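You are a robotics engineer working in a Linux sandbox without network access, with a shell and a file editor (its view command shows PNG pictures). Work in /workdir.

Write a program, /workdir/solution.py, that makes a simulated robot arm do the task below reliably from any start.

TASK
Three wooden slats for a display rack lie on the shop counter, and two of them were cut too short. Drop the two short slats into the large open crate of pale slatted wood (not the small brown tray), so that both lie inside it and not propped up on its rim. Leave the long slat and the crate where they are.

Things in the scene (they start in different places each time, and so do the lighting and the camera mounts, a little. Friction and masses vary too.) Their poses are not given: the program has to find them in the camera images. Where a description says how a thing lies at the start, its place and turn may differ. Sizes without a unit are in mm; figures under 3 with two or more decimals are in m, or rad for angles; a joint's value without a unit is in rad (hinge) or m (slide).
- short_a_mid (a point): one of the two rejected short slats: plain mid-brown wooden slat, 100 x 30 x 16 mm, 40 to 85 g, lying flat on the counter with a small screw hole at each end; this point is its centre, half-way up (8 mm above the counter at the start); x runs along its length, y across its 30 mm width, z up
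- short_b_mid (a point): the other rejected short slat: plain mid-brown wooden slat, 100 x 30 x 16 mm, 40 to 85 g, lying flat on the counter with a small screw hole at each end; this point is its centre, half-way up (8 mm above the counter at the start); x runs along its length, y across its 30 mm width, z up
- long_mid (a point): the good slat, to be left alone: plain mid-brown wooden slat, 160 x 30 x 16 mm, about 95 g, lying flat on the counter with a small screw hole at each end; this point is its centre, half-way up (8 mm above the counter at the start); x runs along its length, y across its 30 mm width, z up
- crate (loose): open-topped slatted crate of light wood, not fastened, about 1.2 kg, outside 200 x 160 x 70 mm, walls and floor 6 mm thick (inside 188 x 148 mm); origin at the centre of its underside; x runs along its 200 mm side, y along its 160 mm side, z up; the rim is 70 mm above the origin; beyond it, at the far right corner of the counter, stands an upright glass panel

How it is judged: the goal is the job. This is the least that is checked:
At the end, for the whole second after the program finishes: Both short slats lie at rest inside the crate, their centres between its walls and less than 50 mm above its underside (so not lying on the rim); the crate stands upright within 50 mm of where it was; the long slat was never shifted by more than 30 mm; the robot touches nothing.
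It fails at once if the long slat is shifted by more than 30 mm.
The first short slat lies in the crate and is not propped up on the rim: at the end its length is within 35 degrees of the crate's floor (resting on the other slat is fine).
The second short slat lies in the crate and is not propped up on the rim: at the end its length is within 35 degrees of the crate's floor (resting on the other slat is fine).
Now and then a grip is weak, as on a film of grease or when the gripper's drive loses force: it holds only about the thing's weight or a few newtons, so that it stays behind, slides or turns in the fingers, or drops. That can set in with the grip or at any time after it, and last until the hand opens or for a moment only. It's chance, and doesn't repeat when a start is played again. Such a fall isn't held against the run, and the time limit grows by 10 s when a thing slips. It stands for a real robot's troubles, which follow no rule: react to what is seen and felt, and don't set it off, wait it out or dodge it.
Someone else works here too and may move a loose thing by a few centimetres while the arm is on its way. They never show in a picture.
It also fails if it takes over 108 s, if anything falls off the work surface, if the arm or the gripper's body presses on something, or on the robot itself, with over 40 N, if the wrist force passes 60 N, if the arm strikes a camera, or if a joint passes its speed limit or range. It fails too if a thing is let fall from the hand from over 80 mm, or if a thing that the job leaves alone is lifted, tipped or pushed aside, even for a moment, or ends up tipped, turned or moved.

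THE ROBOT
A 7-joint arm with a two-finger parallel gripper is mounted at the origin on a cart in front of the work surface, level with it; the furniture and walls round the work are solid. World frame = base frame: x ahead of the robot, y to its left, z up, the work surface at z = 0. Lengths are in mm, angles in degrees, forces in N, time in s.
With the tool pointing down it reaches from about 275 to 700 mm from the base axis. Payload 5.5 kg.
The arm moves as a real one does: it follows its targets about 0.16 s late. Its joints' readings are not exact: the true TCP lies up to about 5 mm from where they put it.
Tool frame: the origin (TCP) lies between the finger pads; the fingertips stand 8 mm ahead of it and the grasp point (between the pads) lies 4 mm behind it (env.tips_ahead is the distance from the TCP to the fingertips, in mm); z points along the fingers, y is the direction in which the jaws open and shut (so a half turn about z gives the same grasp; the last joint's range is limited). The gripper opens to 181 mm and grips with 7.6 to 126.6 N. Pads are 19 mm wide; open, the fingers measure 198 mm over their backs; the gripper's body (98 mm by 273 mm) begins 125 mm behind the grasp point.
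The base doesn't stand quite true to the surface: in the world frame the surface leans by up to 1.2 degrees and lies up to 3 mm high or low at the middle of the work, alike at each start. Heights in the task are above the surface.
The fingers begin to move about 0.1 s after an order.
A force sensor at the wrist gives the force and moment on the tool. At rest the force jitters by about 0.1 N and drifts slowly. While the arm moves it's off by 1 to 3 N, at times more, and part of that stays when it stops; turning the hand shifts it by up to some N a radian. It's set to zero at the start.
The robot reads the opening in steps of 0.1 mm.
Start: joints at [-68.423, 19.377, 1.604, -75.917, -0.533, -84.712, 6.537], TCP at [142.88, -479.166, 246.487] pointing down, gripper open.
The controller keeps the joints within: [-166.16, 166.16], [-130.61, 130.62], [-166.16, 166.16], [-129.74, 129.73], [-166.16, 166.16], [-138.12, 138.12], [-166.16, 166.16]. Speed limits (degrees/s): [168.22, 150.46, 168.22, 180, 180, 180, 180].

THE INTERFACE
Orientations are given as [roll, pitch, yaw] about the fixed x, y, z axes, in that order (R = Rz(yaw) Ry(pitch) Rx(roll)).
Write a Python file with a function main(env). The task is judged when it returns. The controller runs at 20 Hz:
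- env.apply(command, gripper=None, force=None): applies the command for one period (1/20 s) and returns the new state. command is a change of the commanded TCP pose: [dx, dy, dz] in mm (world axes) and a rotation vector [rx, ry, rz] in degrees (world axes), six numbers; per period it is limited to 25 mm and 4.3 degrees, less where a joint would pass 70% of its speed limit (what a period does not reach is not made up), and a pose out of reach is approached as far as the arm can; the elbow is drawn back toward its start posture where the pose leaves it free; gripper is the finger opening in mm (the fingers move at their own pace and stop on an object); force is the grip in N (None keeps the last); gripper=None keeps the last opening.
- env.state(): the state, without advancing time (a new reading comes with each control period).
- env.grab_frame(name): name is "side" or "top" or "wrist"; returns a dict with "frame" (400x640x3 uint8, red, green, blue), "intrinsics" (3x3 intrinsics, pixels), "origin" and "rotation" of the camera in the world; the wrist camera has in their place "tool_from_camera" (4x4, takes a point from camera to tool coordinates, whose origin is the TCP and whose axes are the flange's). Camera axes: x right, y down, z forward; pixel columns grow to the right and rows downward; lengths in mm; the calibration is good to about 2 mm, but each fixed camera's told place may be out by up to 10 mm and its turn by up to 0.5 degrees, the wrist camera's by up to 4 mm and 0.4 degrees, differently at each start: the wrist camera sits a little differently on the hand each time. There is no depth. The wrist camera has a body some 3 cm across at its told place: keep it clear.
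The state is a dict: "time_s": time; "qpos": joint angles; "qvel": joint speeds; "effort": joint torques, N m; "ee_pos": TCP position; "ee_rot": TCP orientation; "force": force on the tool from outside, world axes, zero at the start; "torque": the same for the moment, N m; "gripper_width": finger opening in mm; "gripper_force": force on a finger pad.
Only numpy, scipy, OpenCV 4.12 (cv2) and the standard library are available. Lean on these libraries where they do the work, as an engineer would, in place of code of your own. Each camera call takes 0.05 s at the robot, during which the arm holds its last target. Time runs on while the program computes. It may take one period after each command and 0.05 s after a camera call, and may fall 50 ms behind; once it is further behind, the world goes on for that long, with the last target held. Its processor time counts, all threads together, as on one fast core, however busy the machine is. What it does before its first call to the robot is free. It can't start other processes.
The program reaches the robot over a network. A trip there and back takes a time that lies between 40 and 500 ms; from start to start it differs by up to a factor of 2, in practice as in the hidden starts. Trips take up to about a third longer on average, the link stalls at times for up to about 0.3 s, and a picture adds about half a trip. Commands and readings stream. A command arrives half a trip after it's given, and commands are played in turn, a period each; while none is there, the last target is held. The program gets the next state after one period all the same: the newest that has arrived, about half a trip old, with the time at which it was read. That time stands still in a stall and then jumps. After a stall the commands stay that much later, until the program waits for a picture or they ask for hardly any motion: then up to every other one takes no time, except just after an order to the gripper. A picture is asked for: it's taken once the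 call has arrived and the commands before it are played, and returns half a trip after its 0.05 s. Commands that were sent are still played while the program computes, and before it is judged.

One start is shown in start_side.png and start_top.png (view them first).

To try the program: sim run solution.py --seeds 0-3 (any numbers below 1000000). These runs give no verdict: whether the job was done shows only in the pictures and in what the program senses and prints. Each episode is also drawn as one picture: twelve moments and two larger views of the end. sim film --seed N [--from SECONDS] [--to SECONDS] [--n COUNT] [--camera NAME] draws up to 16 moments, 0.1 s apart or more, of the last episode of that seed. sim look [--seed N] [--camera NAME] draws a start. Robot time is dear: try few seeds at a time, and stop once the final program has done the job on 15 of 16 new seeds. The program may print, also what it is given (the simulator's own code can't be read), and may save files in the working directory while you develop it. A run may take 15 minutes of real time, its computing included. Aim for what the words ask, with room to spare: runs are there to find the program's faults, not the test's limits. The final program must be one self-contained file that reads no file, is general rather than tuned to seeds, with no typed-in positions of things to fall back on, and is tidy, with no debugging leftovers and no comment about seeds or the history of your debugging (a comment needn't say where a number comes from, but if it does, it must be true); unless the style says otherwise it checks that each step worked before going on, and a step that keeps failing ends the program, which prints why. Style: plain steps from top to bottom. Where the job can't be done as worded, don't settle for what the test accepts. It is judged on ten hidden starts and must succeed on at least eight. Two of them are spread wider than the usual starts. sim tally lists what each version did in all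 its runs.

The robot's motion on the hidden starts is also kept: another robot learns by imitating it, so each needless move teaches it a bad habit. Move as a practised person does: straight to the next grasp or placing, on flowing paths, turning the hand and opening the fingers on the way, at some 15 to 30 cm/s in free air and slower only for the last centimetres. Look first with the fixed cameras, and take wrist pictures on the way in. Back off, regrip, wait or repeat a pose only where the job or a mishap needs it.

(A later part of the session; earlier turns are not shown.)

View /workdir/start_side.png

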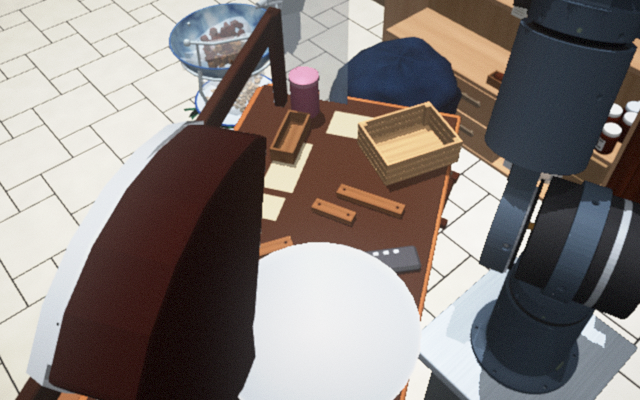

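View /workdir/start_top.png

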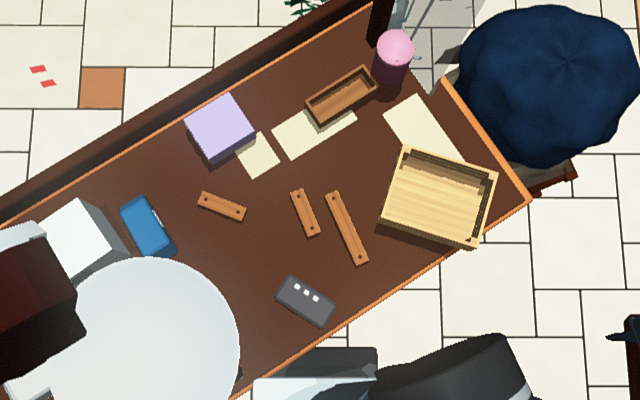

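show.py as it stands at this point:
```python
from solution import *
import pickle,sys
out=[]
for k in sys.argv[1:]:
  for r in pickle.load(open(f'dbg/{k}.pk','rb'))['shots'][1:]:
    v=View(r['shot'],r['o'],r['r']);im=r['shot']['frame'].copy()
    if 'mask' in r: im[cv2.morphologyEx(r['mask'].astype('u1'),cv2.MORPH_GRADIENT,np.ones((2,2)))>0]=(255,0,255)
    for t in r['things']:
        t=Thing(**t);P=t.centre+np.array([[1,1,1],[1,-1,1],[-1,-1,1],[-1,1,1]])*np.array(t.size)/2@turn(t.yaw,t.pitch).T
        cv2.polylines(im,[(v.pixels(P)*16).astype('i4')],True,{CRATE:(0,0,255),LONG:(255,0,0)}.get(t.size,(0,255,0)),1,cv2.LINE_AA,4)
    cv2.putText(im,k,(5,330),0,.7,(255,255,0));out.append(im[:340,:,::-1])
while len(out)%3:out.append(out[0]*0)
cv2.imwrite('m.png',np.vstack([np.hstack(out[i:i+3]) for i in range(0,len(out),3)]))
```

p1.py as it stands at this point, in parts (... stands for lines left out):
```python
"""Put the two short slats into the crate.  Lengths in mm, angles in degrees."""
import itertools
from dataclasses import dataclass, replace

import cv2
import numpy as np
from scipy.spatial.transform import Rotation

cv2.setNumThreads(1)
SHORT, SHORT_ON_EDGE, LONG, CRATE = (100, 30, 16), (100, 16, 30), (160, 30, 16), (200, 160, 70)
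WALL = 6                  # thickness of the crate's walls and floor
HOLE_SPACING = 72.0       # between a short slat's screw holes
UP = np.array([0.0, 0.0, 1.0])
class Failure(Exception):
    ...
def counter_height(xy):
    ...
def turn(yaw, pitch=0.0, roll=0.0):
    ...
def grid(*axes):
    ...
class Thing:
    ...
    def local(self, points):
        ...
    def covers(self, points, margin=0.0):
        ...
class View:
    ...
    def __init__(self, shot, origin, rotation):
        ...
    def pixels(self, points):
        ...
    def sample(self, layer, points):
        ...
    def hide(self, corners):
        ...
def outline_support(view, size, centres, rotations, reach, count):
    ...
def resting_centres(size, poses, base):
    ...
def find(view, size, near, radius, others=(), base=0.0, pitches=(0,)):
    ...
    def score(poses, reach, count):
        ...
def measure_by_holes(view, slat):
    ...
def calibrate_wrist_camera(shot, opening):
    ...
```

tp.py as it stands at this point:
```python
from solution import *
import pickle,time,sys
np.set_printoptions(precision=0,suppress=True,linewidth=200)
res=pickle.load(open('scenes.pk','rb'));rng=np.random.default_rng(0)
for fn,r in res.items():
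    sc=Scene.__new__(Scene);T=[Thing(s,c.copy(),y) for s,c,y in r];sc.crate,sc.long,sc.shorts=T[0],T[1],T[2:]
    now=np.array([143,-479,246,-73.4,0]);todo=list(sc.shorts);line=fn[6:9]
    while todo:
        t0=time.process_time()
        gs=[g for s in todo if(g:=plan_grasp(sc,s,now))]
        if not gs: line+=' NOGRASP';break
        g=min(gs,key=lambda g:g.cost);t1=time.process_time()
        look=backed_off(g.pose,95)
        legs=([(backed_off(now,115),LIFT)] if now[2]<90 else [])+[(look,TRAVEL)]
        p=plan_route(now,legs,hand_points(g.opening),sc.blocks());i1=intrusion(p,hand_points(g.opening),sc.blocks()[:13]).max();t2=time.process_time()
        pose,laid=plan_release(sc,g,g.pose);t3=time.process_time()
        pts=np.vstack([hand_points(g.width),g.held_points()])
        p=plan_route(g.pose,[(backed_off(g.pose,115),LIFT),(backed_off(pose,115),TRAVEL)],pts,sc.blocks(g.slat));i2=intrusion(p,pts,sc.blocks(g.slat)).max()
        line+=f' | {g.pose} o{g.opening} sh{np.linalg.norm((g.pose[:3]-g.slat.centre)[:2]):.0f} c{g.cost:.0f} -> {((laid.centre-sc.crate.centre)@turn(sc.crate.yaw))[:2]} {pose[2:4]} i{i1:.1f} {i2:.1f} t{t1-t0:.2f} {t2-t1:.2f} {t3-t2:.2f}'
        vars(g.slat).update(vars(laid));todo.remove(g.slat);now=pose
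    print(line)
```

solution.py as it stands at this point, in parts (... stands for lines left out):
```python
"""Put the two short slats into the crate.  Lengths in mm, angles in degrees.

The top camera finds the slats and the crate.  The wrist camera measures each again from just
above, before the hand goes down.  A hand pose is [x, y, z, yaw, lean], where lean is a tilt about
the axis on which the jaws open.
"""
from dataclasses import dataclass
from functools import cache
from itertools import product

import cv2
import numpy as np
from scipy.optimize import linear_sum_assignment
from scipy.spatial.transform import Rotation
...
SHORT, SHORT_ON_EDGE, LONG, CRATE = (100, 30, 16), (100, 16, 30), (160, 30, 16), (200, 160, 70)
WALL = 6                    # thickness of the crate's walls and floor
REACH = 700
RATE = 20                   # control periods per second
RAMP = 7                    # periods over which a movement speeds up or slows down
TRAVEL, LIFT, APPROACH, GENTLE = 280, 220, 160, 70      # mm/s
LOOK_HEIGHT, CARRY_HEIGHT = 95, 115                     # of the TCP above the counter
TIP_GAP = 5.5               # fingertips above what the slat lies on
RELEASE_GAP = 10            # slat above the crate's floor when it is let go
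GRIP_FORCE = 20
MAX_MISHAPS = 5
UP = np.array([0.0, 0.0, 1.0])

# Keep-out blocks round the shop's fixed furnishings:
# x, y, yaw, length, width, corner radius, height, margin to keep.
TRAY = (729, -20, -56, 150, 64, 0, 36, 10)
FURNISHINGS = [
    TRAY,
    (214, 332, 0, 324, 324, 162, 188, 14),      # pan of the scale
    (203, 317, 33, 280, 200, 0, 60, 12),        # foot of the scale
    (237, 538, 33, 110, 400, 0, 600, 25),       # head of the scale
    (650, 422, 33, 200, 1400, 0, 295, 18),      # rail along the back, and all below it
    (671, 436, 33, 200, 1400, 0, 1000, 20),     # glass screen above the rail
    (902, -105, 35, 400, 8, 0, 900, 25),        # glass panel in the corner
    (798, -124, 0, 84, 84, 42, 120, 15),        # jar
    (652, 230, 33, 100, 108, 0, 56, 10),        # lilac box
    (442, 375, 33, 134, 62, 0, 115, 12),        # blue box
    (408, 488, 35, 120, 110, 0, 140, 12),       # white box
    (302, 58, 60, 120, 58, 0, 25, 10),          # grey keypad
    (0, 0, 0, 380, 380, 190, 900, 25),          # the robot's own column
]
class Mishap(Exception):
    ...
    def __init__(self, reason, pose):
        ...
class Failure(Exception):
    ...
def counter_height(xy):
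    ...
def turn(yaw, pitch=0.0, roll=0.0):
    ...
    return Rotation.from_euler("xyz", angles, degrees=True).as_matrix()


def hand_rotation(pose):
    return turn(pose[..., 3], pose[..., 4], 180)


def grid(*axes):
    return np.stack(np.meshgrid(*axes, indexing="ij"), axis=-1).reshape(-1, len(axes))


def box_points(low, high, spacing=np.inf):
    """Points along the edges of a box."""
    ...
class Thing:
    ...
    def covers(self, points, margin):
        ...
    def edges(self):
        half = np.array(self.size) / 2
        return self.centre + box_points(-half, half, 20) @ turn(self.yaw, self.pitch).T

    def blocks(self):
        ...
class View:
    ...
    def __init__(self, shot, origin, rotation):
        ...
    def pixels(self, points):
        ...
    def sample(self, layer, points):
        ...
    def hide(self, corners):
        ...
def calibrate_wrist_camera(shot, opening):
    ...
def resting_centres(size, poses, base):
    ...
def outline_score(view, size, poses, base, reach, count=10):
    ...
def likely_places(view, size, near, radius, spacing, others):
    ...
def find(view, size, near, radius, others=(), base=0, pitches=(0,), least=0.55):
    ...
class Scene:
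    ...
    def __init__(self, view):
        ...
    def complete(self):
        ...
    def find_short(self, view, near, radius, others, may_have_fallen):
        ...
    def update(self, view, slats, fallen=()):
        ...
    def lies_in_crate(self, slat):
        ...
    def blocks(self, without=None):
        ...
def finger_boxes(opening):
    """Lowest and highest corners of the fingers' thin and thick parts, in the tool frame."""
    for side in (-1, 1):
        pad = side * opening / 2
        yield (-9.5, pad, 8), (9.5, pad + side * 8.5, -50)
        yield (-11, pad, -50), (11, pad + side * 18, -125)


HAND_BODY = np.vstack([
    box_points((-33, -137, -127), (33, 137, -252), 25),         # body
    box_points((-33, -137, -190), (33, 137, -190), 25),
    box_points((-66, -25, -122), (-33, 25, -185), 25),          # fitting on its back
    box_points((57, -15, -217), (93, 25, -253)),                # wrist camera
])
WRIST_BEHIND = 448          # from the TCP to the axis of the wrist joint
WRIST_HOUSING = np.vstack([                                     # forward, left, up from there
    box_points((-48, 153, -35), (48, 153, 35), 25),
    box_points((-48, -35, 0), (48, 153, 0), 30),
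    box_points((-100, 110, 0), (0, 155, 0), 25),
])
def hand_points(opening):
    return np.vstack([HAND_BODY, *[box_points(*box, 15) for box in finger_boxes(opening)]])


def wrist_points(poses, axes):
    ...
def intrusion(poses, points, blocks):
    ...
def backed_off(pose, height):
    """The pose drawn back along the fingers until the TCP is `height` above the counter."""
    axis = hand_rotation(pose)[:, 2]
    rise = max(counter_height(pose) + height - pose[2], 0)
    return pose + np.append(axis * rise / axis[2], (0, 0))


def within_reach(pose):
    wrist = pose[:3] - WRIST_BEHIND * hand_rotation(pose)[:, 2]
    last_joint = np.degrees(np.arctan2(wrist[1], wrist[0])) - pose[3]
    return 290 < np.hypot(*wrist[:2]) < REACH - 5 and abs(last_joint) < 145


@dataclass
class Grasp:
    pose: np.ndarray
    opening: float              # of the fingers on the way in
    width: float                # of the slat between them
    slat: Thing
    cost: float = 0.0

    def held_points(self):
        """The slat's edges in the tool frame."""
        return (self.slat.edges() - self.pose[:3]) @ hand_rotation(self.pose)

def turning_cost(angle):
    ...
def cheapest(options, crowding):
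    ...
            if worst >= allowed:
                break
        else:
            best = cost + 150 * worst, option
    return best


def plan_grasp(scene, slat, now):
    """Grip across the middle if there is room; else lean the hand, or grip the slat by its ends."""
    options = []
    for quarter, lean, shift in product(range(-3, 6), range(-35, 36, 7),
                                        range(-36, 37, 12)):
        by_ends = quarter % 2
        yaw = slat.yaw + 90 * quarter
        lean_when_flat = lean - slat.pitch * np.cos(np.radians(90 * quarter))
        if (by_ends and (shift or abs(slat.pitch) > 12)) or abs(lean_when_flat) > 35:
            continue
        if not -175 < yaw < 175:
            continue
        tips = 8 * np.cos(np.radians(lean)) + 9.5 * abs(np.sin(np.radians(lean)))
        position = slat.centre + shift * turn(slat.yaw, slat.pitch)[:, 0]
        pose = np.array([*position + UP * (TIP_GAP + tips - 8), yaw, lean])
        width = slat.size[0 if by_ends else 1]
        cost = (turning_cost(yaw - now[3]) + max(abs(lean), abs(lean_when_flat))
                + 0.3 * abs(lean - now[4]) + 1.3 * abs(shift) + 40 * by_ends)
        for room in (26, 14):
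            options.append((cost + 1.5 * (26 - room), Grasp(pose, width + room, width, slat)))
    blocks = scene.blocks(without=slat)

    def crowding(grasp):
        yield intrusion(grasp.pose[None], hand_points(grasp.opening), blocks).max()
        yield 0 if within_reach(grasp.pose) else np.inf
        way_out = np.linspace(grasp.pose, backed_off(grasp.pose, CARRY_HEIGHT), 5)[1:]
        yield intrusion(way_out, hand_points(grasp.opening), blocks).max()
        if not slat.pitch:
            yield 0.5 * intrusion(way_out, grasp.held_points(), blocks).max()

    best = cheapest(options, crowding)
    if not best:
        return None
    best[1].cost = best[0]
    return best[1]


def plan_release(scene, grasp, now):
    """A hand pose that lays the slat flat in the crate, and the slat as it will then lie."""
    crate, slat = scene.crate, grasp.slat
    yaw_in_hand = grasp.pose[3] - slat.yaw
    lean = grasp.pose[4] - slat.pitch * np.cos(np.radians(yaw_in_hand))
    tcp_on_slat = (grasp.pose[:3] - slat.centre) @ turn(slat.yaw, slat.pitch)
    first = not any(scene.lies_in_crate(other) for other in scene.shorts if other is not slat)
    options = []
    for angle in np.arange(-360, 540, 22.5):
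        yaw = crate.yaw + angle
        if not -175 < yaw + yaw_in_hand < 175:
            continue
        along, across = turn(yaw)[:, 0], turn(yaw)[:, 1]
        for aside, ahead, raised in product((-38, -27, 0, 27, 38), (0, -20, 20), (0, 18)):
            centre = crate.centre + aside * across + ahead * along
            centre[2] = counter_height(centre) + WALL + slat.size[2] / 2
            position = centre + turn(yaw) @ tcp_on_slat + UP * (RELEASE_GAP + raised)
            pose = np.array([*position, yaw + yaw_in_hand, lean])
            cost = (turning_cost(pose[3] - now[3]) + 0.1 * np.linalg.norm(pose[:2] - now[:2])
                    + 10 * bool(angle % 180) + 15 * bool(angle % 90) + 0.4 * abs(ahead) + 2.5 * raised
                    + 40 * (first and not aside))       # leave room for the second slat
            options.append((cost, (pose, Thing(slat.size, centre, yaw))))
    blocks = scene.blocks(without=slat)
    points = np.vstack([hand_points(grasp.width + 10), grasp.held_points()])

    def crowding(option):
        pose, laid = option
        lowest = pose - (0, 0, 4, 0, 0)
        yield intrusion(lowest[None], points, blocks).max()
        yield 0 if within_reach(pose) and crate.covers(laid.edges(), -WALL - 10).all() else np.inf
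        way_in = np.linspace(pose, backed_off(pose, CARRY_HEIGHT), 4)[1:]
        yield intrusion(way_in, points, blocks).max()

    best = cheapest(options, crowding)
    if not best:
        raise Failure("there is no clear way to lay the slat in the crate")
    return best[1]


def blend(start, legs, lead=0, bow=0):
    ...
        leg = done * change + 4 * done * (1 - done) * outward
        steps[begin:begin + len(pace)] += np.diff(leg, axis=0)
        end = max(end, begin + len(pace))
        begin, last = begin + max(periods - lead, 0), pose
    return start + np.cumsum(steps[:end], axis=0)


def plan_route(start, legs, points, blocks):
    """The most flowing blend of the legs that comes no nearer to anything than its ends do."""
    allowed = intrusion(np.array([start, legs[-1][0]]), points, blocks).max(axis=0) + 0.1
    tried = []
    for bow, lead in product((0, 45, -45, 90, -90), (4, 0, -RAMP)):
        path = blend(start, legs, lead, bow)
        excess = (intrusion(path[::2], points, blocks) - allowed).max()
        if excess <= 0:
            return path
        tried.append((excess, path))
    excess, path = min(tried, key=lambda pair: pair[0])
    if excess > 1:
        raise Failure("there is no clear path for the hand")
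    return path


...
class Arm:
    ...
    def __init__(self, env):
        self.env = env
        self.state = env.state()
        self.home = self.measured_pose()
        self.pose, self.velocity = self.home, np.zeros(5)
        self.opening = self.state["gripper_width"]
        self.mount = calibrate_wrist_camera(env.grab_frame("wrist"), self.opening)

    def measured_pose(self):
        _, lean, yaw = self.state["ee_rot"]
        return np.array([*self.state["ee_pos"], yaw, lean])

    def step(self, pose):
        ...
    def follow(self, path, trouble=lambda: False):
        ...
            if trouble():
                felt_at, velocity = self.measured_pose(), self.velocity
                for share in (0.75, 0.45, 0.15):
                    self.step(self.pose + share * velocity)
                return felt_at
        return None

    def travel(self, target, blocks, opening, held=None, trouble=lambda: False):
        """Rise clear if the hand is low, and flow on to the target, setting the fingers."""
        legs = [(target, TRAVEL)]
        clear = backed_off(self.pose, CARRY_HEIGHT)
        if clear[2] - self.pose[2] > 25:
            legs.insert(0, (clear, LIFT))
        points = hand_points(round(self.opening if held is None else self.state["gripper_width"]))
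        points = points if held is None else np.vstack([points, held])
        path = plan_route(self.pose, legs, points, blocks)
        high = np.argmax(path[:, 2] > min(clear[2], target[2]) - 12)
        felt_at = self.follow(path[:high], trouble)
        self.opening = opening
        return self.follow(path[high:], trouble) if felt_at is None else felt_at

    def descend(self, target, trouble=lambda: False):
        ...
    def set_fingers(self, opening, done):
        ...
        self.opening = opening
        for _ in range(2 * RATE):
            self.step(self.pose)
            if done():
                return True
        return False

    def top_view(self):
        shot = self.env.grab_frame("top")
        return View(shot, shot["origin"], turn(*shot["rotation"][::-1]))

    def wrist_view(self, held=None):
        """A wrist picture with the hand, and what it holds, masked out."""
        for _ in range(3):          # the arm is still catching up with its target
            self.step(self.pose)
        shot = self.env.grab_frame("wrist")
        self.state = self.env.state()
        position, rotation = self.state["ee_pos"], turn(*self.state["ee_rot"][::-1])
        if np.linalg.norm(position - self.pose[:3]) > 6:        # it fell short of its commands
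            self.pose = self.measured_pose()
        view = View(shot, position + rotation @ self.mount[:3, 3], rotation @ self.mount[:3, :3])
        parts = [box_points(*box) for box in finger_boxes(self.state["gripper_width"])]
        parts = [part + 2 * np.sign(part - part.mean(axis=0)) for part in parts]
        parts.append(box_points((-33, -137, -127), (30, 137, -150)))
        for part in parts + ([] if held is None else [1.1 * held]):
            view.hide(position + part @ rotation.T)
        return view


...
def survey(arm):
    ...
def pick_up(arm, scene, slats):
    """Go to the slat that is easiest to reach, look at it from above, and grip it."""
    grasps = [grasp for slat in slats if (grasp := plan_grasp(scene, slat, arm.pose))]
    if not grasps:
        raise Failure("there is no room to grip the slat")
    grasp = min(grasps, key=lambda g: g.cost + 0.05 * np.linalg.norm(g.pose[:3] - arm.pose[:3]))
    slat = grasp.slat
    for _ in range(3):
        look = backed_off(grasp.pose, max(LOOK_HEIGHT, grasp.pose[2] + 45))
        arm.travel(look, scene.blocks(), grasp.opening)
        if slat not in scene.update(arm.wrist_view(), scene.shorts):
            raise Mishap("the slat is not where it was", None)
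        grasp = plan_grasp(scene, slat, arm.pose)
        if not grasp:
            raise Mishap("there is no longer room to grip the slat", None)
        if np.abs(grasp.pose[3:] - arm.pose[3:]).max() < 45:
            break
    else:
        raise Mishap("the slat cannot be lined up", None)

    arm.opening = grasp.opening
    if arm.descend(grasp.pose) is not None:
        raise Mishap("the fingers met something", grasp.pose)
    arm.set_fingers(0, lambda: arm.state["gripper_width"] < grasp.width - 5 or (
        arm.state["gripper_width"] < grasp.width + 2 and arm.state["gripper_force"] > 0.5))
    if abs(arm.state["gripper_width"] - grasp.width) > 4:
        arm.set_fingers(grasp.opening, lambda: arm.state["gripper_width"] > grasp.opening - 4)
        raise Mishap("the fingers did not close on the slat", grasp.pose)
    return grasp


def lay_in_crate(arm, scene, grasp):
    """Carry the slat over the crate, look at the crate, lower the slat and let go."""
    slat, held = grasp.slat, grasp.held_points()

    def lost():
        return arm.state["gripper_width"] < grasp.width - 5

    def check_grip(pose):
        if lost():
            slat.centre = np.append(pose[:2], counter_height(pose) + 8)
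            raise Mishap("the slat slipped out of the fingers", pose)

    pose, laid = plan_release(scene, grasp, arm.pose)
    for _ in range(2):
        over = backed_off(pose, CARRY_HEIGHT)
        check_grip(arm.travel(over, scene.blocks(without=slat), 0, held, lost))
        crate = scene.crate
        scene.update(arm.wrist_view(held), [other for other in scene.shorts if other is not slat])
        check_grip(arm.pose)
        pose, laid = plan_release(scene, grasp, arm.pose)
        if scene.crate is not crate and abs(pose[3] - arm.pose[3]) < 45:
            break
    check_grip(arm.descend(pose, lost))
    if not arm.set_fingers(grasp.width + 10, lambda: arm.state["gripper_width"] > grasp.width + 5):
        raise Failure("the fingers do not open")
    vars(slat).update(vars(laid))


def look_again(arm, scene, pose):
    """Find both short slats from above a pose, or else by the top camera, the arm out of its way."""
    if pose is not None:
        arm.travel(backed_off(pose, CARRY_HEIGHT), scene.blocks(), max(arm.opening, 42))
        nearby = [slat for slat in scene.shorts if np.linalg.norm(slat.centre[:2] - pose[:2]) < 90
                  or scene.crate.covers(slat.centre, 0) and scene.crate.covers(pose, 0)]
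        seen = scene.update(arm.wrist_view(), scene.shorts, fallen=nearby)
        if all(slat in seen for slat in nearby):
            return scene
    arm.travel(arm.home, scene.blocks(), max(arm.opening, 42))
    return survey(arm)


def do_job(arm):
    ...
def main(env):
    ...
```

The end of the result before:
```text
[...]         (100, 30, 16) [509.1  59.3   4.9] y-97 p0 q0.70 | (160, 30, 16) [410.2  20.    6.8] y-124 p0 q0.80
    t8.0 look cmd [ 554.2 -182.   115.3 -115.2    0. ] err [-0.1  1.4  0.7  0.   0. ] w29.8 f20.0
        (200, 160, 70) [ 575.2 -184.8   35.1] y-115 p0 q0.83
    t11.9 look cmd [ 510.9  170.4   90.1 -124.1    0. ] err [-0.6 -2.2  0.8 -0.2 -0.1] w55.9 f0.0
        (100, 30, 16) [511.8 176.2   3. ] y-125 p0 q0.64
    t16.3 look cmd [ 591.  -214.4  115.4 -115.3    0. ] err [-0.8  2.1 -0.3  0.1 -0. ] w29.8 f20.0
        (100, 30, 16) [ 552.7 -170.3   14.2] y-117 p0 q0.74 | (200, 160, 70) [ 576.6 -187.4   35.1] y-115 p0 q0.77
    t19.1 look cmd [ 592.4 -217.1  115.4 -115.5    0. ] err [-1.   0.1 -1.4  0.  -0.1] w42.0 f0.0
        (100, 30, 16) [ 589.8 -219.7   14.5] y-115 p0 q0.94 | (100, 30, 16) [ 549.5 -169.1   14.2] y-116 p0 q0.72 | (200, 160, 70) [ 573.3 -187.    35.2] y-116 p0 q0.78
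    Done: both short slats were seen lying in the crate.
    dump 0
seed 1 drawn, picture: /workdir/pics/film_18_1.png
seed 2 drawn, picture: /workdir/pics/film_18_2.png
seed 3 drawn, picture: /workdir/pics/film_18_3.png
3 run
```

```bash
cd /workdir; python3 show.py 2 1 0; cat > fl.py <<'E'
import pickle,sys,numpy as np
np.set_printoptions(precision=1,suppress=True,linewidth=200)
L=pickle.load(open(f'dbg/{sys.argv[1]}.pk','rb'))['log']
a,b=map(float,sys.argv[2:4])
for p,o,s in L:
    if a<=s['time_s']<=b:print(round(s['time_s'],2),p,o,s['ee_pos'],s['force'],round(s['gripper_width'],1),round(s['gripper_force'],1))
E
python3 fl.py 0 4 7; python3 - <<'E'
import pickle,numpy as np
for k in range(3):
    print([(round(s['time_s'],1),s['force'].round().tolist()) for p,o,s in pickle.load(open(f'/workdir/dbg/{k}.pk','rb'))['log'] if np.linalg.norm(s['force'])>6])
E
```

View /workdir/m.png

```text
4.39 [522.2  34.8  91.9 -96.7   0. ] 56 [522.6  32.9  93.4] [-0.2 -0.1 -0.1] 55.9 0.0
4.44 [521.6  35.8  90.6 -96.7   0. ] 56 [522.6  33.   93.2] [-0.2 -0.1 -0.2] 55.9 0.0
4.49 [520.4  38.1  87.8 -96.7   0. ] 56 [522.6  33.1  93. ] [-0.2 -0.1 -0.1] 55.9 0.0
4.53 [518.3  42.   83.  -96.8   0. ] 56 [522.6  33.2  92.9] [-0.4 -0.1 -0.2] 55.9 0.0
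4.59 [515.7  46.9  76.5 -96.9   0. ] 56 [522.6  33.3  92.8] [-0.2 -0.2 -0. ] 55.9 0.0
4.64 [513.1  51.9  69.1 -97.    0. ] 56 [522.6  33.5  92.8] [-0.3 -0.3 -0.1] 55.9 0.0
4.69 [511.   55.8  61.4 -97.1   0. ] 56 [522.5  34.   92.7] [-0.1 -0.  -0. ] 55.9 0.0
4.74 [509.8  58.1  53.9 -97.1   0. ] 56 [522.2  34.3  92.5] [-0.2 -0.2 -0.2] 55.9 0.0
4.79 [509.2  59.1  46.9 -97.1   0. ] 56 [521.5  34.8  92.2] [-0.1 -0.4 -0.2] 55.9 0.0
4.84 [509.1  59.3  40.8 -97.1   0. ] 56 [521.9  35.9  91.6] [-1.5 -0.7 -0.4] 55.9 0.0
4.89 [509.1  59.3  35.7 -97.1   0. ] 56 [524.   38.5  90. ] [ 1.4 -0.2  1.3] 55.9 0.0
4.94 [509.1  59.3  31.6 -97.1   0. ] 56 [523.5  42.1  86. ] [ 0.8 -0.6  1.1] 55.9 0.0
4.99 [509.1  59.3  27.9 -97.1   0. ] 56 [520.5  46.2  79.8] [-0.3 -0.3  0. ] 55.9 0.0
5.04 [509.1  59.3  24.4 -97.1   0. ] 56 [517.1  50.5  72.8] [-0.3  0.2 -0.4] 55.9 0.0
5.09 [509.1  59.3  20.9 -97.1   0. ] 56 [514.7  54.3  65.6] [-0.6 -0.  -0.2] 55.9 0.0
5.14 [509.1  59.3  17.5 -97.1   0. ] 56 [513.1  57.1  58.5] [-0.3  0.6 -0.3] 55.9 0.0
5.19 [509.1  59.3  14.6 -97.1   0. ] 56 [512.1  58.8  51.7] [-0.3  0.6 -0.2] 55.9 0.0
5.23 [509.1  59.3  12.4 -97.1   0. ] 56 [511.5  59.6  46.4] [-0.3 -0.5 -0.5] 55.9 0.0
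5.29 [509.1  59.3  11.1 -97.1   0. ] 56 [511.   59.9  39.7] [ 0.2  0.1 -1. ] 55.9 0.0
5.33 [509.1  59.3  10.5 -97.1   0. ] 56 [510.6  59.8  35.4] [ 0.2  0.1 -0.5] 55.9 0.0
5.38 [509.1  59.3  10.4 -97.1   0. ] 56 [510.1  59.5  30.9] [ 0.3 -0.2 -0.4] 55.9 0.0
5.43 [509.1  59.3  10.4 -97.1   0. ] 0 [509.9  59.3  26.9] [ 0.  -0.1 -0.2] 55.9 0.0
5.49 [509.1  59.3  10.4 -97.1   0. ] 0 [509.8  59.   22.8] [ 0.2 -0.3 -0.6] 55.9 0.0
5.53 [509.1  59.3  10.4 -97.1   0. ] 0 [509.8  58.9  20. ] [ 0.1  0.  -0.6] 55.9 0.0
5.59 [509.1  59.3  10.4 -97.1   0. ] 0 [509.5  58.9  16.6] [ 0.1 -0.1 -0.6] 55.9 0.0
5.64 [509.1  59.3  10.4 -97.1   0. ] 0 [509.3  58.8  14.3] [ 0.1 -0.3 -0.7] 55.9 0.0
5.69 [509.1  59.3  10.4 -97.1   0. ] 0 [509.   58.8  12.6] [-0.2 -0.1 -0.5] 55.9 0.0
5.74 [509.1  59.3  10.4 -97.1   0. ] 0 [508.9  58.8  11.6] [ 0.1  0.1 -0.3] 55.9 0.0
5.78 [509.1  59.3  10.4 -97.1   0. ] 0 [508.8  58.8  11.3] [ 0.3 -0.2 -0.5] 55.2 0.0
5.84 [509.1  59.3  10.4 -97.1   0. ] 0 [508.4  58.8  10.9] [ 0.  -0.3 -0.3] 45.6 0.0
5.89 [509.1  59.3  10.4 -97.1   0. ] 0 [508.1  58.7  10.7] [-0.   0.1 -0.2] 35.9 0.0
5.92 [509.1  59.3  10.4 -97.1   0. ] 0 [507.8  58.7  10.6] [1.6 0.1 1.6] 29.8 21.2
5.99 [509.1  59.3  10.8 -97.1   0. ] 0 [507.7  58.6  10.6] [ 2.8  2.  17.5] 29.8 20.0
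6.04 [509.1  59.3  12.7 -97.1   0. ] 0 [507.7  58.6  10.6] [ 5.5  2.3 19.2] 29.8 20.1
6.09 [509.1  59.3  16.9 -97.1   0. ] 0 [507.5  58.6  10.6] [ 6.1  2.8 24.5] 29.8 20.1
6.14 [509.1  59.3  23.9 -97.1   0. ] 0 [507.3  58.5  10.6] [ 6.3  2.7 24.1] 29.8 20.1
6.18 [509.1  59.3  33.4 -97.1   0. ] 0 [507.3  58.5  10.6] [ 5.3  1.9 20.4] 29.8 20.1
6.24 [509.2  58.8  44.3 -97.2   0. ] 0 [507.3  58.5  10.6] [ 4.2  2.4 24.9] 29.8 20.1
6.29 [509.6  56.6  55.6 -97.3   0. ] 0 [507.3  58.5  10.6] [ 2.3  2.2 25.8] 29.8 20.1
6.33 [510.5  51.6  66.9 -97.7   0. ] 0 [507.3  58.5  10.6] [ 2.   1.  17.6] 29.8 20.1
6.39 [512.1  43.2  78.3 -98.3   0. ] 0 [507.1  58.6  10.8] [ 1.2  0.4 -1.4] 29.8 20.0
6.43 [514.2  32.   89.3 -99.2   0. ] 0 [505.8  58.4  11.2] [ 0.3 -0.  -1.8] 29.8 20.0
6.49 [ 516.6   19.1   99.  -100.1    0. ] 0 [503.4  57.9  13.5] [-0.8 -0.4 -3.2] 29.8 20.0
6.53 [ 519.1    5.7  106.2 -101.1    0. ] 0 [502.9  57.8  16.7] [-1.4 -0.2 -3.4] 29.8 20.0
6.59 [ 521.6   -7.7  110.6 -102.2    0. ] 0 [503.5  57.7  26.8] [ 0.2 -0.1 -1.7] 29.8 20.0
6.63 [ 524.1  -21.1  112.6 -103.2    0. ] 0 [504.3  57.6  35.1] [ 0.5  0.8 -1.7] 29.8 20.0
6.69 [ 526.6  -34.5  113.2 -104.2    0. ] 0 [505.6  56.6  48. ] [-0.4  2.5 -1.7] 29.8 20.0
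6.74 [ 529.1  -47.9  113.4 -105.2    0. ] 0 [507.2  53.1  59.6] [-0.1  2.5 -1. ] 29.8 20.0
6.79 [ 531.6  -61.3  113.6 -106.2    0. ] 0 [509.4  46.6  71.2] [-0.1  2.1 -1.4] 29.8 20.0
6.84 [ 534.1  -74.8  113.8 -107.2    0. ] 0 [512.   37.2  82.2] [-0.4  1.7 -1.1] 29.8 20.0
6.89 [ 536.6  -88.2  114.  -108.2    0. ] 0 [515.1  25.8  91.9] [ 0.   0.5 -0.7] 29.8 20.0
6.93 [ 539.2 -101.6  114.2 -109.2    0. ] 0 [517.7  15.2  98.4] [0.4 0.2 0.4] 29.8 20.0
6.97 [ 541.7 -115.   114.4 -110.2    0. ] 0 [520.1   4.2 103.4] [ 0.3  0.6 -1.3] 29.8 20.0
[(6.0, [3.0, 2.0, 17.0]), (6.0, [6.0, 2.0, 19.0]), (6.1, [6.0, 3.0, 25.0]), (6.1, [6.0, 3.0, 24.0]), (6.2, [5.0, 2.0, 20.0]), (6.2, [4.0, 2.0, 25.0]), (6.3, [2.0, 2.0, 26.0]), (6.3, [2.0, 1.0, 18.0]), (14.0, [-0.0, 1.0, 11.0]), (14.0, [1.0, 2.0, 14.0]), (14.1, [2.0, 2.0, 11.0]), (14.1, [2.0, 2.0, 10.0]), (14.2, [4.0, 2.0, 7.0])]
[(6.4, [-4.0, 1.0, 24.0]), (6.4, [-2.0, -3.0, 8.0]), (6.8, [1.0, -0.0, 6.0]), (6.8, [2.0, 0.0, 10.0]), (6.9, [3.0, 1.0, 13.0]), (6.9, [4.0, 1.0, 15.0]), (7.0, [5.0, 2.0, 19.0]), (7.0, [5.0, 2.0, 22.0]), (7.1, [6.0, 2.0, 24.0]), (7.2, [6.0, 3.0, 27.0]), (7.2, [6.0, 3.0, 28.0]), (7.2, [4.0, 2.0, 29.0]), (7.3, [7.0, 3.0, 32.0]), (7.3, [5.0, 2.0, 25.0]), (7.4, [3.0, -0.0, 6.0]), (14.6, [-1.0, -1.0, 6.0]), (14.7, [-1.0, -2.0, 7.0]), (14.7, [-1.0, -2.0, 10.0]), (14.8, [-2.0, -2.0, 13.0]), (14.8, [-2.0, -3.0, 17.0]), (14.9, [-4.0, -3.0, 20.0]), (14.9, [-6.0, -3.0, 24.0]), (15.0, [-6.0, -2.0, 25.0]), (15.0, [-7.0, -3.0, 29.0]), (15.1, [-7.0, -2.0, 31.0]), (15.1, [-8.0, -2.0, 30.0]), (15.2, [-7.0, -1.0, 31.0])]
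[(6.6, [2.0, -0.0, 9.0]), (6.6, [3.0, -0.0, 13.0]), (6.7, [4.0, -0.0, 16.0]), (6.7, [5.0, -0.0, 19.0]), (6.8, [6.0, -0.0, 23.0]), (6.8, [7.0, -0.0, 26.0]), (6.9, [8.0, -0.0, 29.0]), (6.9, [6.0, 1.0, 24.0]), (7.0, [-0.0, 3.0, 11.0]), (14.5, [-1.0, 4.0, 14.0]), (14.5, [-1.0, 5.0, 22.0]), (14.6, [-1.0, 2.0, 28.0]), (14.6, [4.0, 1.0, 31.0]), (14.7, [7.0, 2.0, 31.0]), (14.7, [7.0, 3.0, 30.0]), (14.8, [6.0, 4.0, 26.0]), (14.8, [4.0, 3.0, 21.0]), (14.8, [3.0, 3.0, 14.0])]
```

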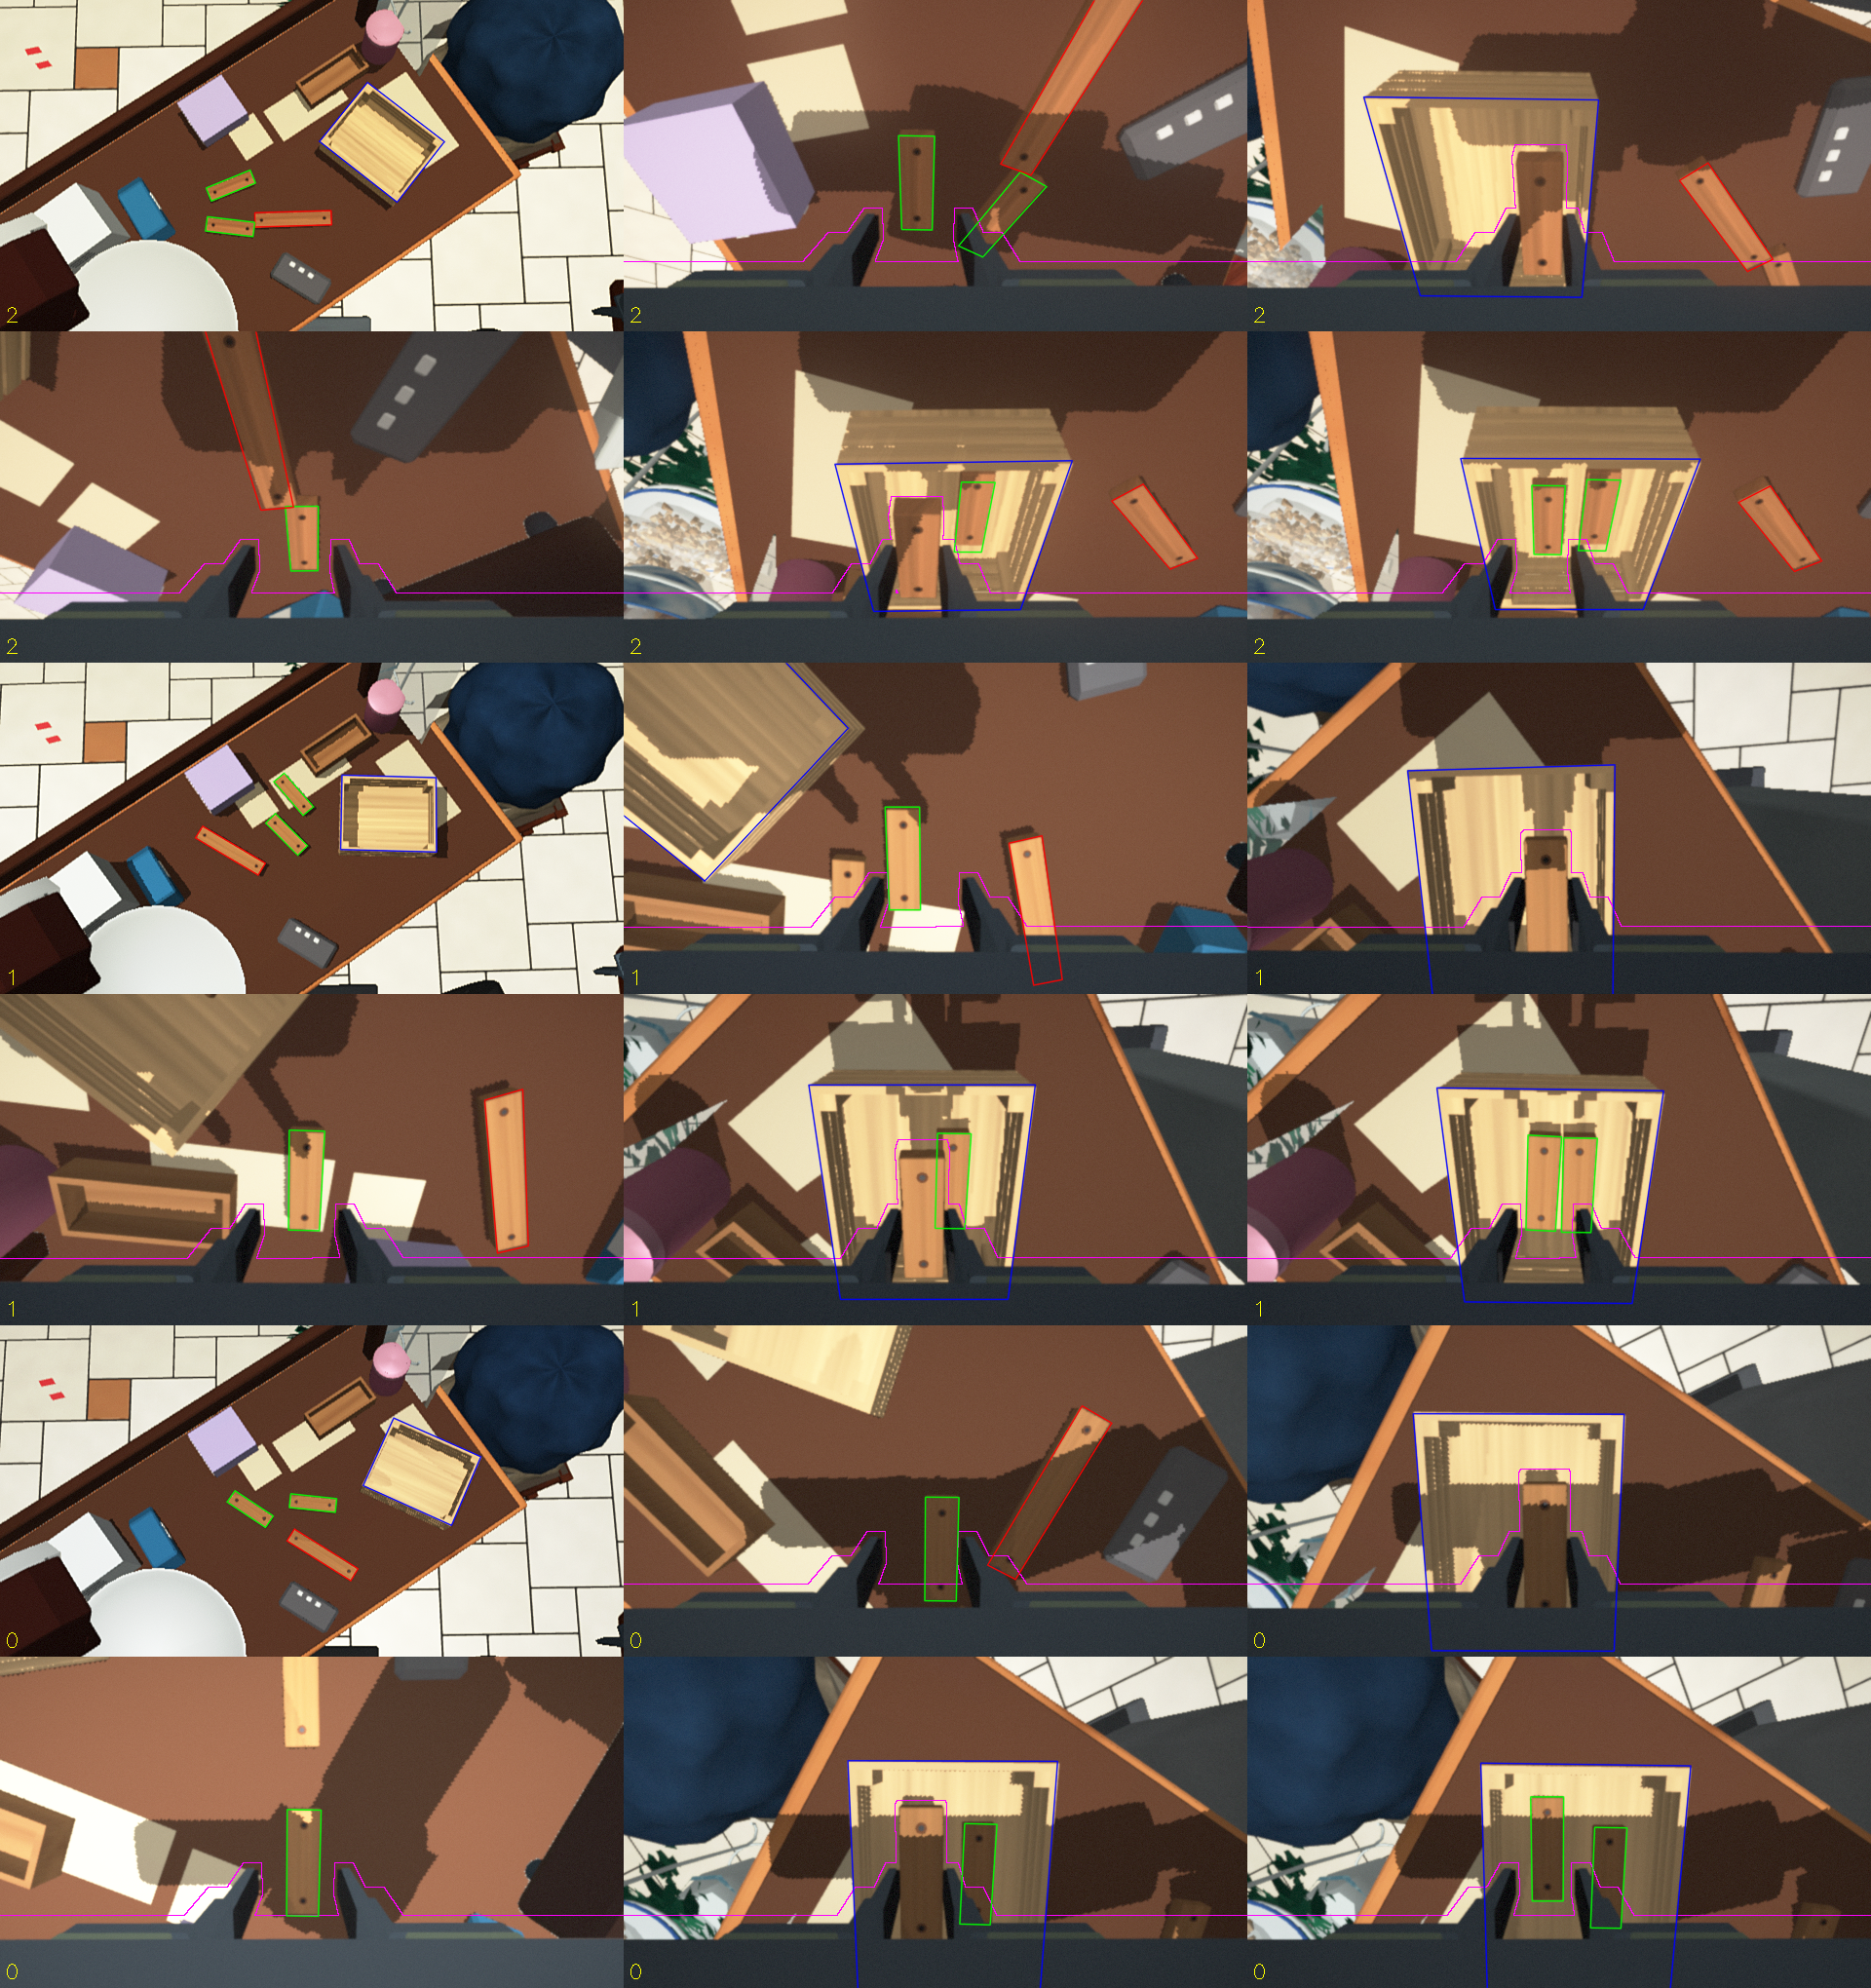

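```bash
cd /workdir; python3 - <<'E'
s=open('solution.py').read()
def rep(a,b,n=1):
    global s
    assert s.count(a)==n,(a,s.count(a));s=s.replace(a,b)
rep("""A hand pose is [x, y, z, yaw, lean], where lean is a tilt about
the axis on which the jaws open.""","""A hand pose is [x, y, z, yaw, lean, cant]: lean tilts the hand
about the axis on which the jaws open, and cant tilts it toward one finger.""")
rep("turn(pose[..., 3], pose[..., 4], 180)","turn(pose[..., 3], pose[..., 4], 180 + pose[..., 5])")
rep("def grid(*axes):",'''def shifted(pose, offset):
    return pose + np.append(offset, (0, 0, 0))


def grid(*axes):''')
rep("return pose + np.append(axis * rise / axis[2], (0, 0))","return shifted(pose, axis * rise / axis[2])")
rep("box_points(-half, half, 20)","box_points(-half, half, 10)")
rep("""Lowest and highest corners of the fingers' thin and thick parts, in the tool frame.""","""Opposite corners of each finger's pad, shank and carriage, in the tool frame.""")
rep("""(11, pad + side * 18, -125)
""","""(11, pad + side * 18, -125)
        yield (-23, pad + side * 12, -122), (23, pad + side * 70, -127)
""")
rep("box_points((-33, -137, -127), (30, 137, -150))","box_points((-33, -137, -127), (22, 137, -150))")
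rep("*[box_points(*box, 15) for box in finger_boxes(opening)]","*[box_points(*box, 16) for box in finger_boxes(opening)]")
a=s.index("def plan_grasp");b=s.index("def plan_release")
s=s[:a]+'''def grasp_options(slat, now):
    """Grips across the middle are cheapest; tilting the hand or gripping by the ends costs more."""
    for quarter, lean, cant in product(range(-3, 6), range(-35, 36, 7), (0, -9, 9)):
        by_ends = quarter % 2
        yaw = slat.yaw + 90 * quarter
        lean_when_flat = lean - slat.pitch * np.cos(np.radians(90 * quarter))
        if abs(yaw) > 175 or abs(lean_when_flat) > 35 or (by_ends and (cant or slat.pitch)):
            continue
        width = slat.size[0 if by_ends else 1]
        heights = turn(yaw, lean, 180 + cant)[2]
        for shift, room in product((0,) if by_ends else range(-36, 37, 12), (26, 14)):
            lowest_tip = np.abs(heights) @ (9.5, (width + room) / 2 + 8.5, 8)
            gap = TIP_GAP / 2 if cant else TIP_GAP
            cost = (turning_cost(yaw - now[3]) + max(abs(lean), abs(lean_when_flat))
                    + 0.3 * abs(lean - now[4]) + 1.3 * abs(shift) + 1.5 * (26 - room)
                    + 40 * by_ends + 70 * bool(cant))
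            for upright in (True, False) if lean else (True,):
                yield cost + 5 * (not upright), (
                    shift, gap + lowest_tip - 8, (yaw, lean, cant), width + room, width, upright)


def plan_grasp(scene, slat, now):
    """The cheapest grasp for which the way in and the way out are clear, or None."""
    blocks = scene.blocks(without=slat)
    along = turn(slat.yaw, slat.pitch)[:, 0]

    def build(shift, height, angles, opening, width, upright):
        pose = np.append(slat.centre + shift * along + height * UP, angles)
        axis = -UP if upright else hand_rotation(pose)[:, 2]
        return Grasp(slat, pose, shifted(pose, axis * FIRST_LIFT / axis[2]), opening, width)

    def crowding(option):
        grasp = build(*option)
        yield intrusion(grasp.pose[None], hand_points(grasp.opening), blocks).max()
        yield 0 if within_reach(grasp.pose) else np.inf
        way_in = np.linspace(grasp.pose, backed_off(grasp.pose, CARRY_HEIGHT), 6)[1:]
        yield intrusion(way_in, hand_points(grasp.opening), blocks).max()
        way_out = np.vstack([np.linspace(grasp.pose, grasp.lifted, 4)[:-1],
                             np.linspace(grasp.lifted, backed_off(grasp.lifted, CARRY_HEIGHT), 5)])
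        yield intrusion(way_out[3:], hand_points(grasp.width), blocks).max()
        used = intrusion(way_out, grasp.held_points(), blocks)
        yield np.where(used > used[0] + 0.03, used, 0).max()    # the slat may start out close

    best = cheapest(grasp_options(slat, now), crowding)
    return best and replace(build(*best[1]), cost=best[0])


'''+s[b:]
rep("from dataclasses import dataclass","from dataclasses import dataclass, replace")
rep("""    pose: np.ndarray
    opening: float              # of the fingers on the way in
    width: float                # of the slat between them
    slat: Thing
""","""    slat: Thing
    pose: np.ndarray
    lifted: np.ndarray          # the pose once the slat is just above its neighbours
    opening: float              # of the fingers on the way in
    width: float                # of the slat between them
""")
rep("GRIP_FORCE = 20\n","FIRST_LIFT = 24             # made gently, until the slat is above its neighbours\nGRIP_FORCE = 20\n")
rep("yaw + yaw_in_hand, lean])","yaw + yaw_in_hand, lean, grasp.pose[5]])")
rep("""        lowest = pose - (0, 0, 4, 0, 0)
        yield intrusion(lowest[None], points, blocks).max()""","""        yield intrusion(shifted(pose, -4 * UP)[None], points, blocks).max()""")
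a=s.index("def blend");b=s.index("def plan_route")
s=s[:a]+'''def leg_steps(change, speed, bow=0.0):
    """A movement cut into control periods, with a smooth start and end, and bowed sideways."""
    seconds = max(np.linalg.norm(change[:3]) / speed, abs(change[3]) / 65, *abs(change[4:]) / 40)
    pace = np.convolve(np.ones(max(round(seconds * RATE), 1)), np.hanning(RAMP + 2)[1:-1])
    done = np.append(0, np.cumsum(pace) / pace.sum())[:, None]
    return np.diff(done * change + 4 * done * (1 - done) * bow, axis=0)


def blend(start, legs, leads):
    """One pose per period.  Each leg begins its `lead` periods before the last one slows down."""
    begins = [0]
    for leg, lead in zip(legs[:-1], leads):
        begins.append(begins[-1] + max(len(leg) - RAMP + 1 - lead, 0))
    steps = np.zeros((max(begin + len(leg) for begin, leg in zip(begins, legs)), 6))
    for begin, leg in zip(begins, legs):
        steps[begin:begin + len(leg)] += leg
    return start + np.cumsum(steps, axis=0)


'''+s[b:]
a=s.index("def plan_route");b=s.index("    excess, path = min(tried")
s=s[:a]+'''def plan_route(start, target, points, blocks, lifted=None):
    """Rise clear and travel on, by the most flowing path that crowds nothing more than its ends."""
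    legs, corner = [], start
    if lifted is not None:
        legs, corner = [leg_steps(lifted - start, GENTLE)], lifted
    clear = backed_off(corner, CARRY_HEIGHT)
    if clear[2] - corner[2] > 25:
        legs, corner = legs + [leg_steps(clear - corner, LIFT)], clear
    outward = shifted(np.zeros(6), np.append(corner[:2] + target[:2], 0))
    outward /= np.linalg.norm(outward)
    allowed = intrusion(np.array([start, target]), points, blocks).max(axis=0) + 0.1
    tried = []
    for bow, lead in product((0, 45, -45, 90, -90), (4, 0, -RAMP)):
        crossing = leg_steps(target - corner, TRAVEL, bow * outward)
        path = blend(start, legs + [crossing], [0] * (len(legs) - 1) + [lead])
        excess = (intrusion(path[::2], points, blocks) - allowed).max()
        if excess <= 0:
            return path
        tried.append((excess, path))
'''+s[b:]
rep("self.home, np.zeros(5)","self.home, np.zeros(6)")
rep("""        _, lean, yaw = self.state["ee_rot"]
        return np.array([*self.state["ee_pos"], yaw, lean])""","""        roll, lean, yaw = self.state["ee_rot"]
        return np.array([*self.state["ee_pos"], yaw, lean, roll % 360 - 180])""")
a=s.index("    def travel");b=s.index("    def top_view")
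s=s[:a]+'''    def travel(self, target, blocks, opening):
        """Take the empty hand to the target, setting the fingers once they are up in the clear."""
        path = plan_route(self.pose, target, hand_points(self.opening), blocks)
        high = np.argmax(path[:, 2] > min(LOOK_HEIGHT, target[2]) - 10)
        self.follow(path[:high])
        self.opening = opening
        self.follow(path[high:])

    def descend(self, target, trouble=lambda: False):
        """Line up on the way down and go gently at the end; stop on meeting resistance."""
        level = backed_off(target, self.pose[2] - counter_height(target))
        near = backed_off(target, target[2] - counter_height(target) + 28)
        legs = [leg_steps(level - self.pose, APPROACH), leg_steps(near - level, APPROACH),
                leg_steps(target - near, GENTLE)]
        before = self.state["force"]
        return self.follow(blend(self.pose, legs, [5, 0]),
                           lambda: trouble() or np.linalg.norm(self.state["force"] - before) > 12)

    def set_fingers(self, opening, done, rise=0.0):
        """Order an opening and wait until `done`, rising `rise` per period; say if it came about."""
        self.opening = opening
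        for _ in range(2 * RATE):
            self.step(shifted(self.pose, rise * UP))
            if done(self.state["gripper_width"]):
                return True
        return False

'''+s[b:]
rep('''    arm.set_fingers(0, lambda: arm.state["gripper_width"] < grasp.width - 5 or (
        arm.state["gripper_width"] < grasp.width + 2 and arm.state["gripper_force"] > 0.5))
''','''    # Creeping up while the fingers close keeps the gripped slat from pressing on the counter.
    arm.set_fingers(0, lambda width: width < grasp.width - 5 or (
        width < grasp.width + 3 and arm.state["gripper_force"] > 0.5), rise=0.2)
''')
rep('''lambda: arm.state["gripper_width"] > grasp.opening - 4''','''lambda width: width > grasp.opening - 4''')
rep('''lambda: arm.state["gripper_width"] > grasp.width + 5''','''lambda width: width > grasp.width + 5''')
rep('''    for _ in range(2):
        over = backed_off(pose, CARRY_HEIGHT)
        check_grip(arm.travel(over, scene.blocks(without=slat), 0, held, lost))
''','''    for lifted in (grasp.lifted, None):
        path = plan_route(arm.pose, backed_off(pose, CARRY_HEIGHT),
                          np.vstack([hand_points(grasp.width), held]), scene.blocks(slat), lifted)
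        check_grip(arm.follow(path, lost))
''')
rep("scene.blocks(), max(arm.opening, 42))","scene.blocks(), arm.opening or 56)",2)
open('solution.py','w').write(s)
t=open('tp.py').read()
t=t.replace("-73.4,0]","-73.4,0,0]").replace("        legs=(","        #").replace("plan_route(now,legs,","plan_route(now,look,").replace("plan_route(g.pose,[(backed_off(g.pose,115),LIFT),(backed_off(pose,115),TRAVEL)],pts,sc.blocks(g.slat))","plan_route(g.pose,backed_off(pose,115),pts,sc.blocks(g.slat),g.lifted)").replace("    print(line)","    if 'NOG' in line or g.cost>70:print(line)")
open('tp.py','w').write(t)
E
OMP_NUM_THREADS=1 python3 tp.py
```

```text
100 | [ 565.   17.   14. -116.    0.    0.] o56 sh0 c11 -> [ -0. -27.] [  30. -115.] i0.0 0.0 t0.09 0.02 0.02 | [ 481.  194.   18. -112.   35.    0.] o56 sh24 c77 -> [-20.  27.] [  33. -115.] i0.0 0.0 t0.07 0.01 0.02
104 | [ 456.  -21.   14. -145.    0.    0.] o56 sh0 c22 -> [ -0. -27.] [  31. -119.] i0.0 0.0 t0.10 0.01 0.02 | [522. 265.  18. -98.  35.   0.] o56 sh36 c97 -> [-20.  27.] [  34. -119.] i0.0 0.0 t0.08 0.01 0.02
107 | [472.  47.  14. -80.   0.   0.] o56 sh0 c1 -> [-38.   0.] [ 30. -29.] i0.0 0.0 t0.23 0.01 0.02 | [371. 212.  16. -15.  21.   0.] o126 sh0 c129 -> [  0. -38.] [ 51. -29.] i0.0 0.5 t0.17 0.01 0.04
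109 | [ 450.  -42.   14. -108.    0.    0.] o56 sh0 c9 -> [ -0. -27.] [  29. -134.] i0.0 0.0 t0.03 0.01 0.02 | [477. 206.  14. -42.   0.   0.] o126 sh0 c71 -> [ 0. 27.] [ 29. -44.] i0.0 0.0 t0.05 0.01 0.02
115 | [535. 182.  16. -89.  21.   0.] o56 sh0 c31 -> [  0. -27.] [  34. -109.] i0.0 0.0 t0.06 0.02 0.02 | [403. 214.  16. -35.  14.   0.] o126 sh0 c79 -> [ 0. 27.] [ 33. -19.] i0.0 0.0 t0.06 0.01 0.02
122 | [ 466.   98.   15. -136.    7.    0.] o56 sh0 c28 -> [  0. -27.] [  31. -120.] i0.0 0.0 t0.07 0.01 0.02 | [438. 256.  15. -24.   7.   0.] o126 sh0 c95 -> [-0. 27.] [ 31. -30.] i0.1 0.0 t0.09 0.01 0.02
125 | [ 449.  103.   15. -134.    7.    0.] o56 sh0 c27 -> [ -0. -27.] [  30. -100.] i0.0 0.0 t0.06 0.03 0.02 | [570. 159.  14.  12.   0.   0.] o126 sh0 c83 -> [ 0. 38.] [ 29. -10.] i0.0 0.0 t0.07 0.02 0.02
126 | [425. 193.  16. -83.  21.   0.] o56 sh0 c29 -> [  0. -27.] [  34. -124.] i0.0 0.0 t0.07 0.03 0.02 | [534. 160.  16. -58.   0.   9.] o56 sh0 c96 -> [ 0. 27.] [  34. -124.] i0.0 0.0 t0.07 0.01 0.02
128 | [424.  19.  14. -79.   0.   0.] o56 sh0 c1 -> [ -0. -27.] [ 30. -89.] i0.0 0.0 t0.09 0.01 0.02 | [372. 228.  17. -29.  28.   0.] o126 sh0 c94 -> [-38.  -0.] [ 50. -89.] i0.0 0.2 t0.09 0.01 0.06
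131 | [414. 127.  14. -92.   0.   0.] o56 sh0 c4 -> [ -0. -27.] [  31. -100.] i0.0 0.0 t0.46 0.03 0.02 | [ 510.  296.   19. -117.   21.   -9.] o56 sh0 c211 -> [ -0. -27.] [  54. -100.] i0.0 0.7 t0.39 0.01 0.04
140 | [ 464.   84.   14. -131.    0.    0.] o56 sh0 c16 -> [  0. -27.] [  30. -141.] i0.0 0.0 t0.22 0.02 0.02 | [501. 281.  17.  40.  -7.   9.] o56 sh0 c182 -> [  0. -27.] [52. 39.] i0.0 0.1 t0.31 0.03 0.04
142 | [504.  80.  14. -62.   0.   0.] o56 sh0 c2 -> [  0. -27.] [ 30. -95.] i0.0 0.0 t0.07 0.01 0.02 | [ 488.  217.   16. -117.    0.   -9.] o56 sh0 c75 -> [  0. -27.] [ 50. -95.] i0.0 0.0 t0.06 0.01 0.04
143 | [ 540.   12.   14. -110.    0.    0.] o56 sh0 c9 -> [ -0. -27.] [  30. -122.] i0.0 0.0 t0.47 0.01 0.02 | [420. 178.  17. -36.  28.   0.] o114 sh0 c234 -> [-38.  -0.] [  51. -122.] i0.0 0.7 t0.43 0.01 0.07
151 | [554.  72.  14. -89.   0.   0.] o56 sh0 c3 -> [  0. -27.] [  29. -109.] i0.0 0.0 t0.17 0.01 0.02 | [420. 249.  16. -17.  14.   0.] o126 sh0 c137 -> [-0. 27.] [ 31. -19.] i0.2 0.0 t0.20 0.01 0.02
152 | [489. -36.  14. -44.   0.   0.] o126 sh0 c47 -> [  0. -38.] [30. -5.] i0.0 0.0 t0.05 0.01 0.02 | [514. 277.  18.  81. -35.   0.] o56 sh0 c74 -> [  0. -27.] [51. 85.] i0.0 0.0 t0.05 0.01 0.04
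156 | [ 493.  153.   14. -119.    0.    0.] o56 sh0 c12 -> [  0. -27.] [  29. -127.] i0.0 0.0 t0.08 0.01 0.02 | [391. 203.  18. -90.  35.   0.] o56 sh24 c86 -> [-20.  27.] [  33. -127.] i0.0 0.4 t0.07 0.01 0.03
```

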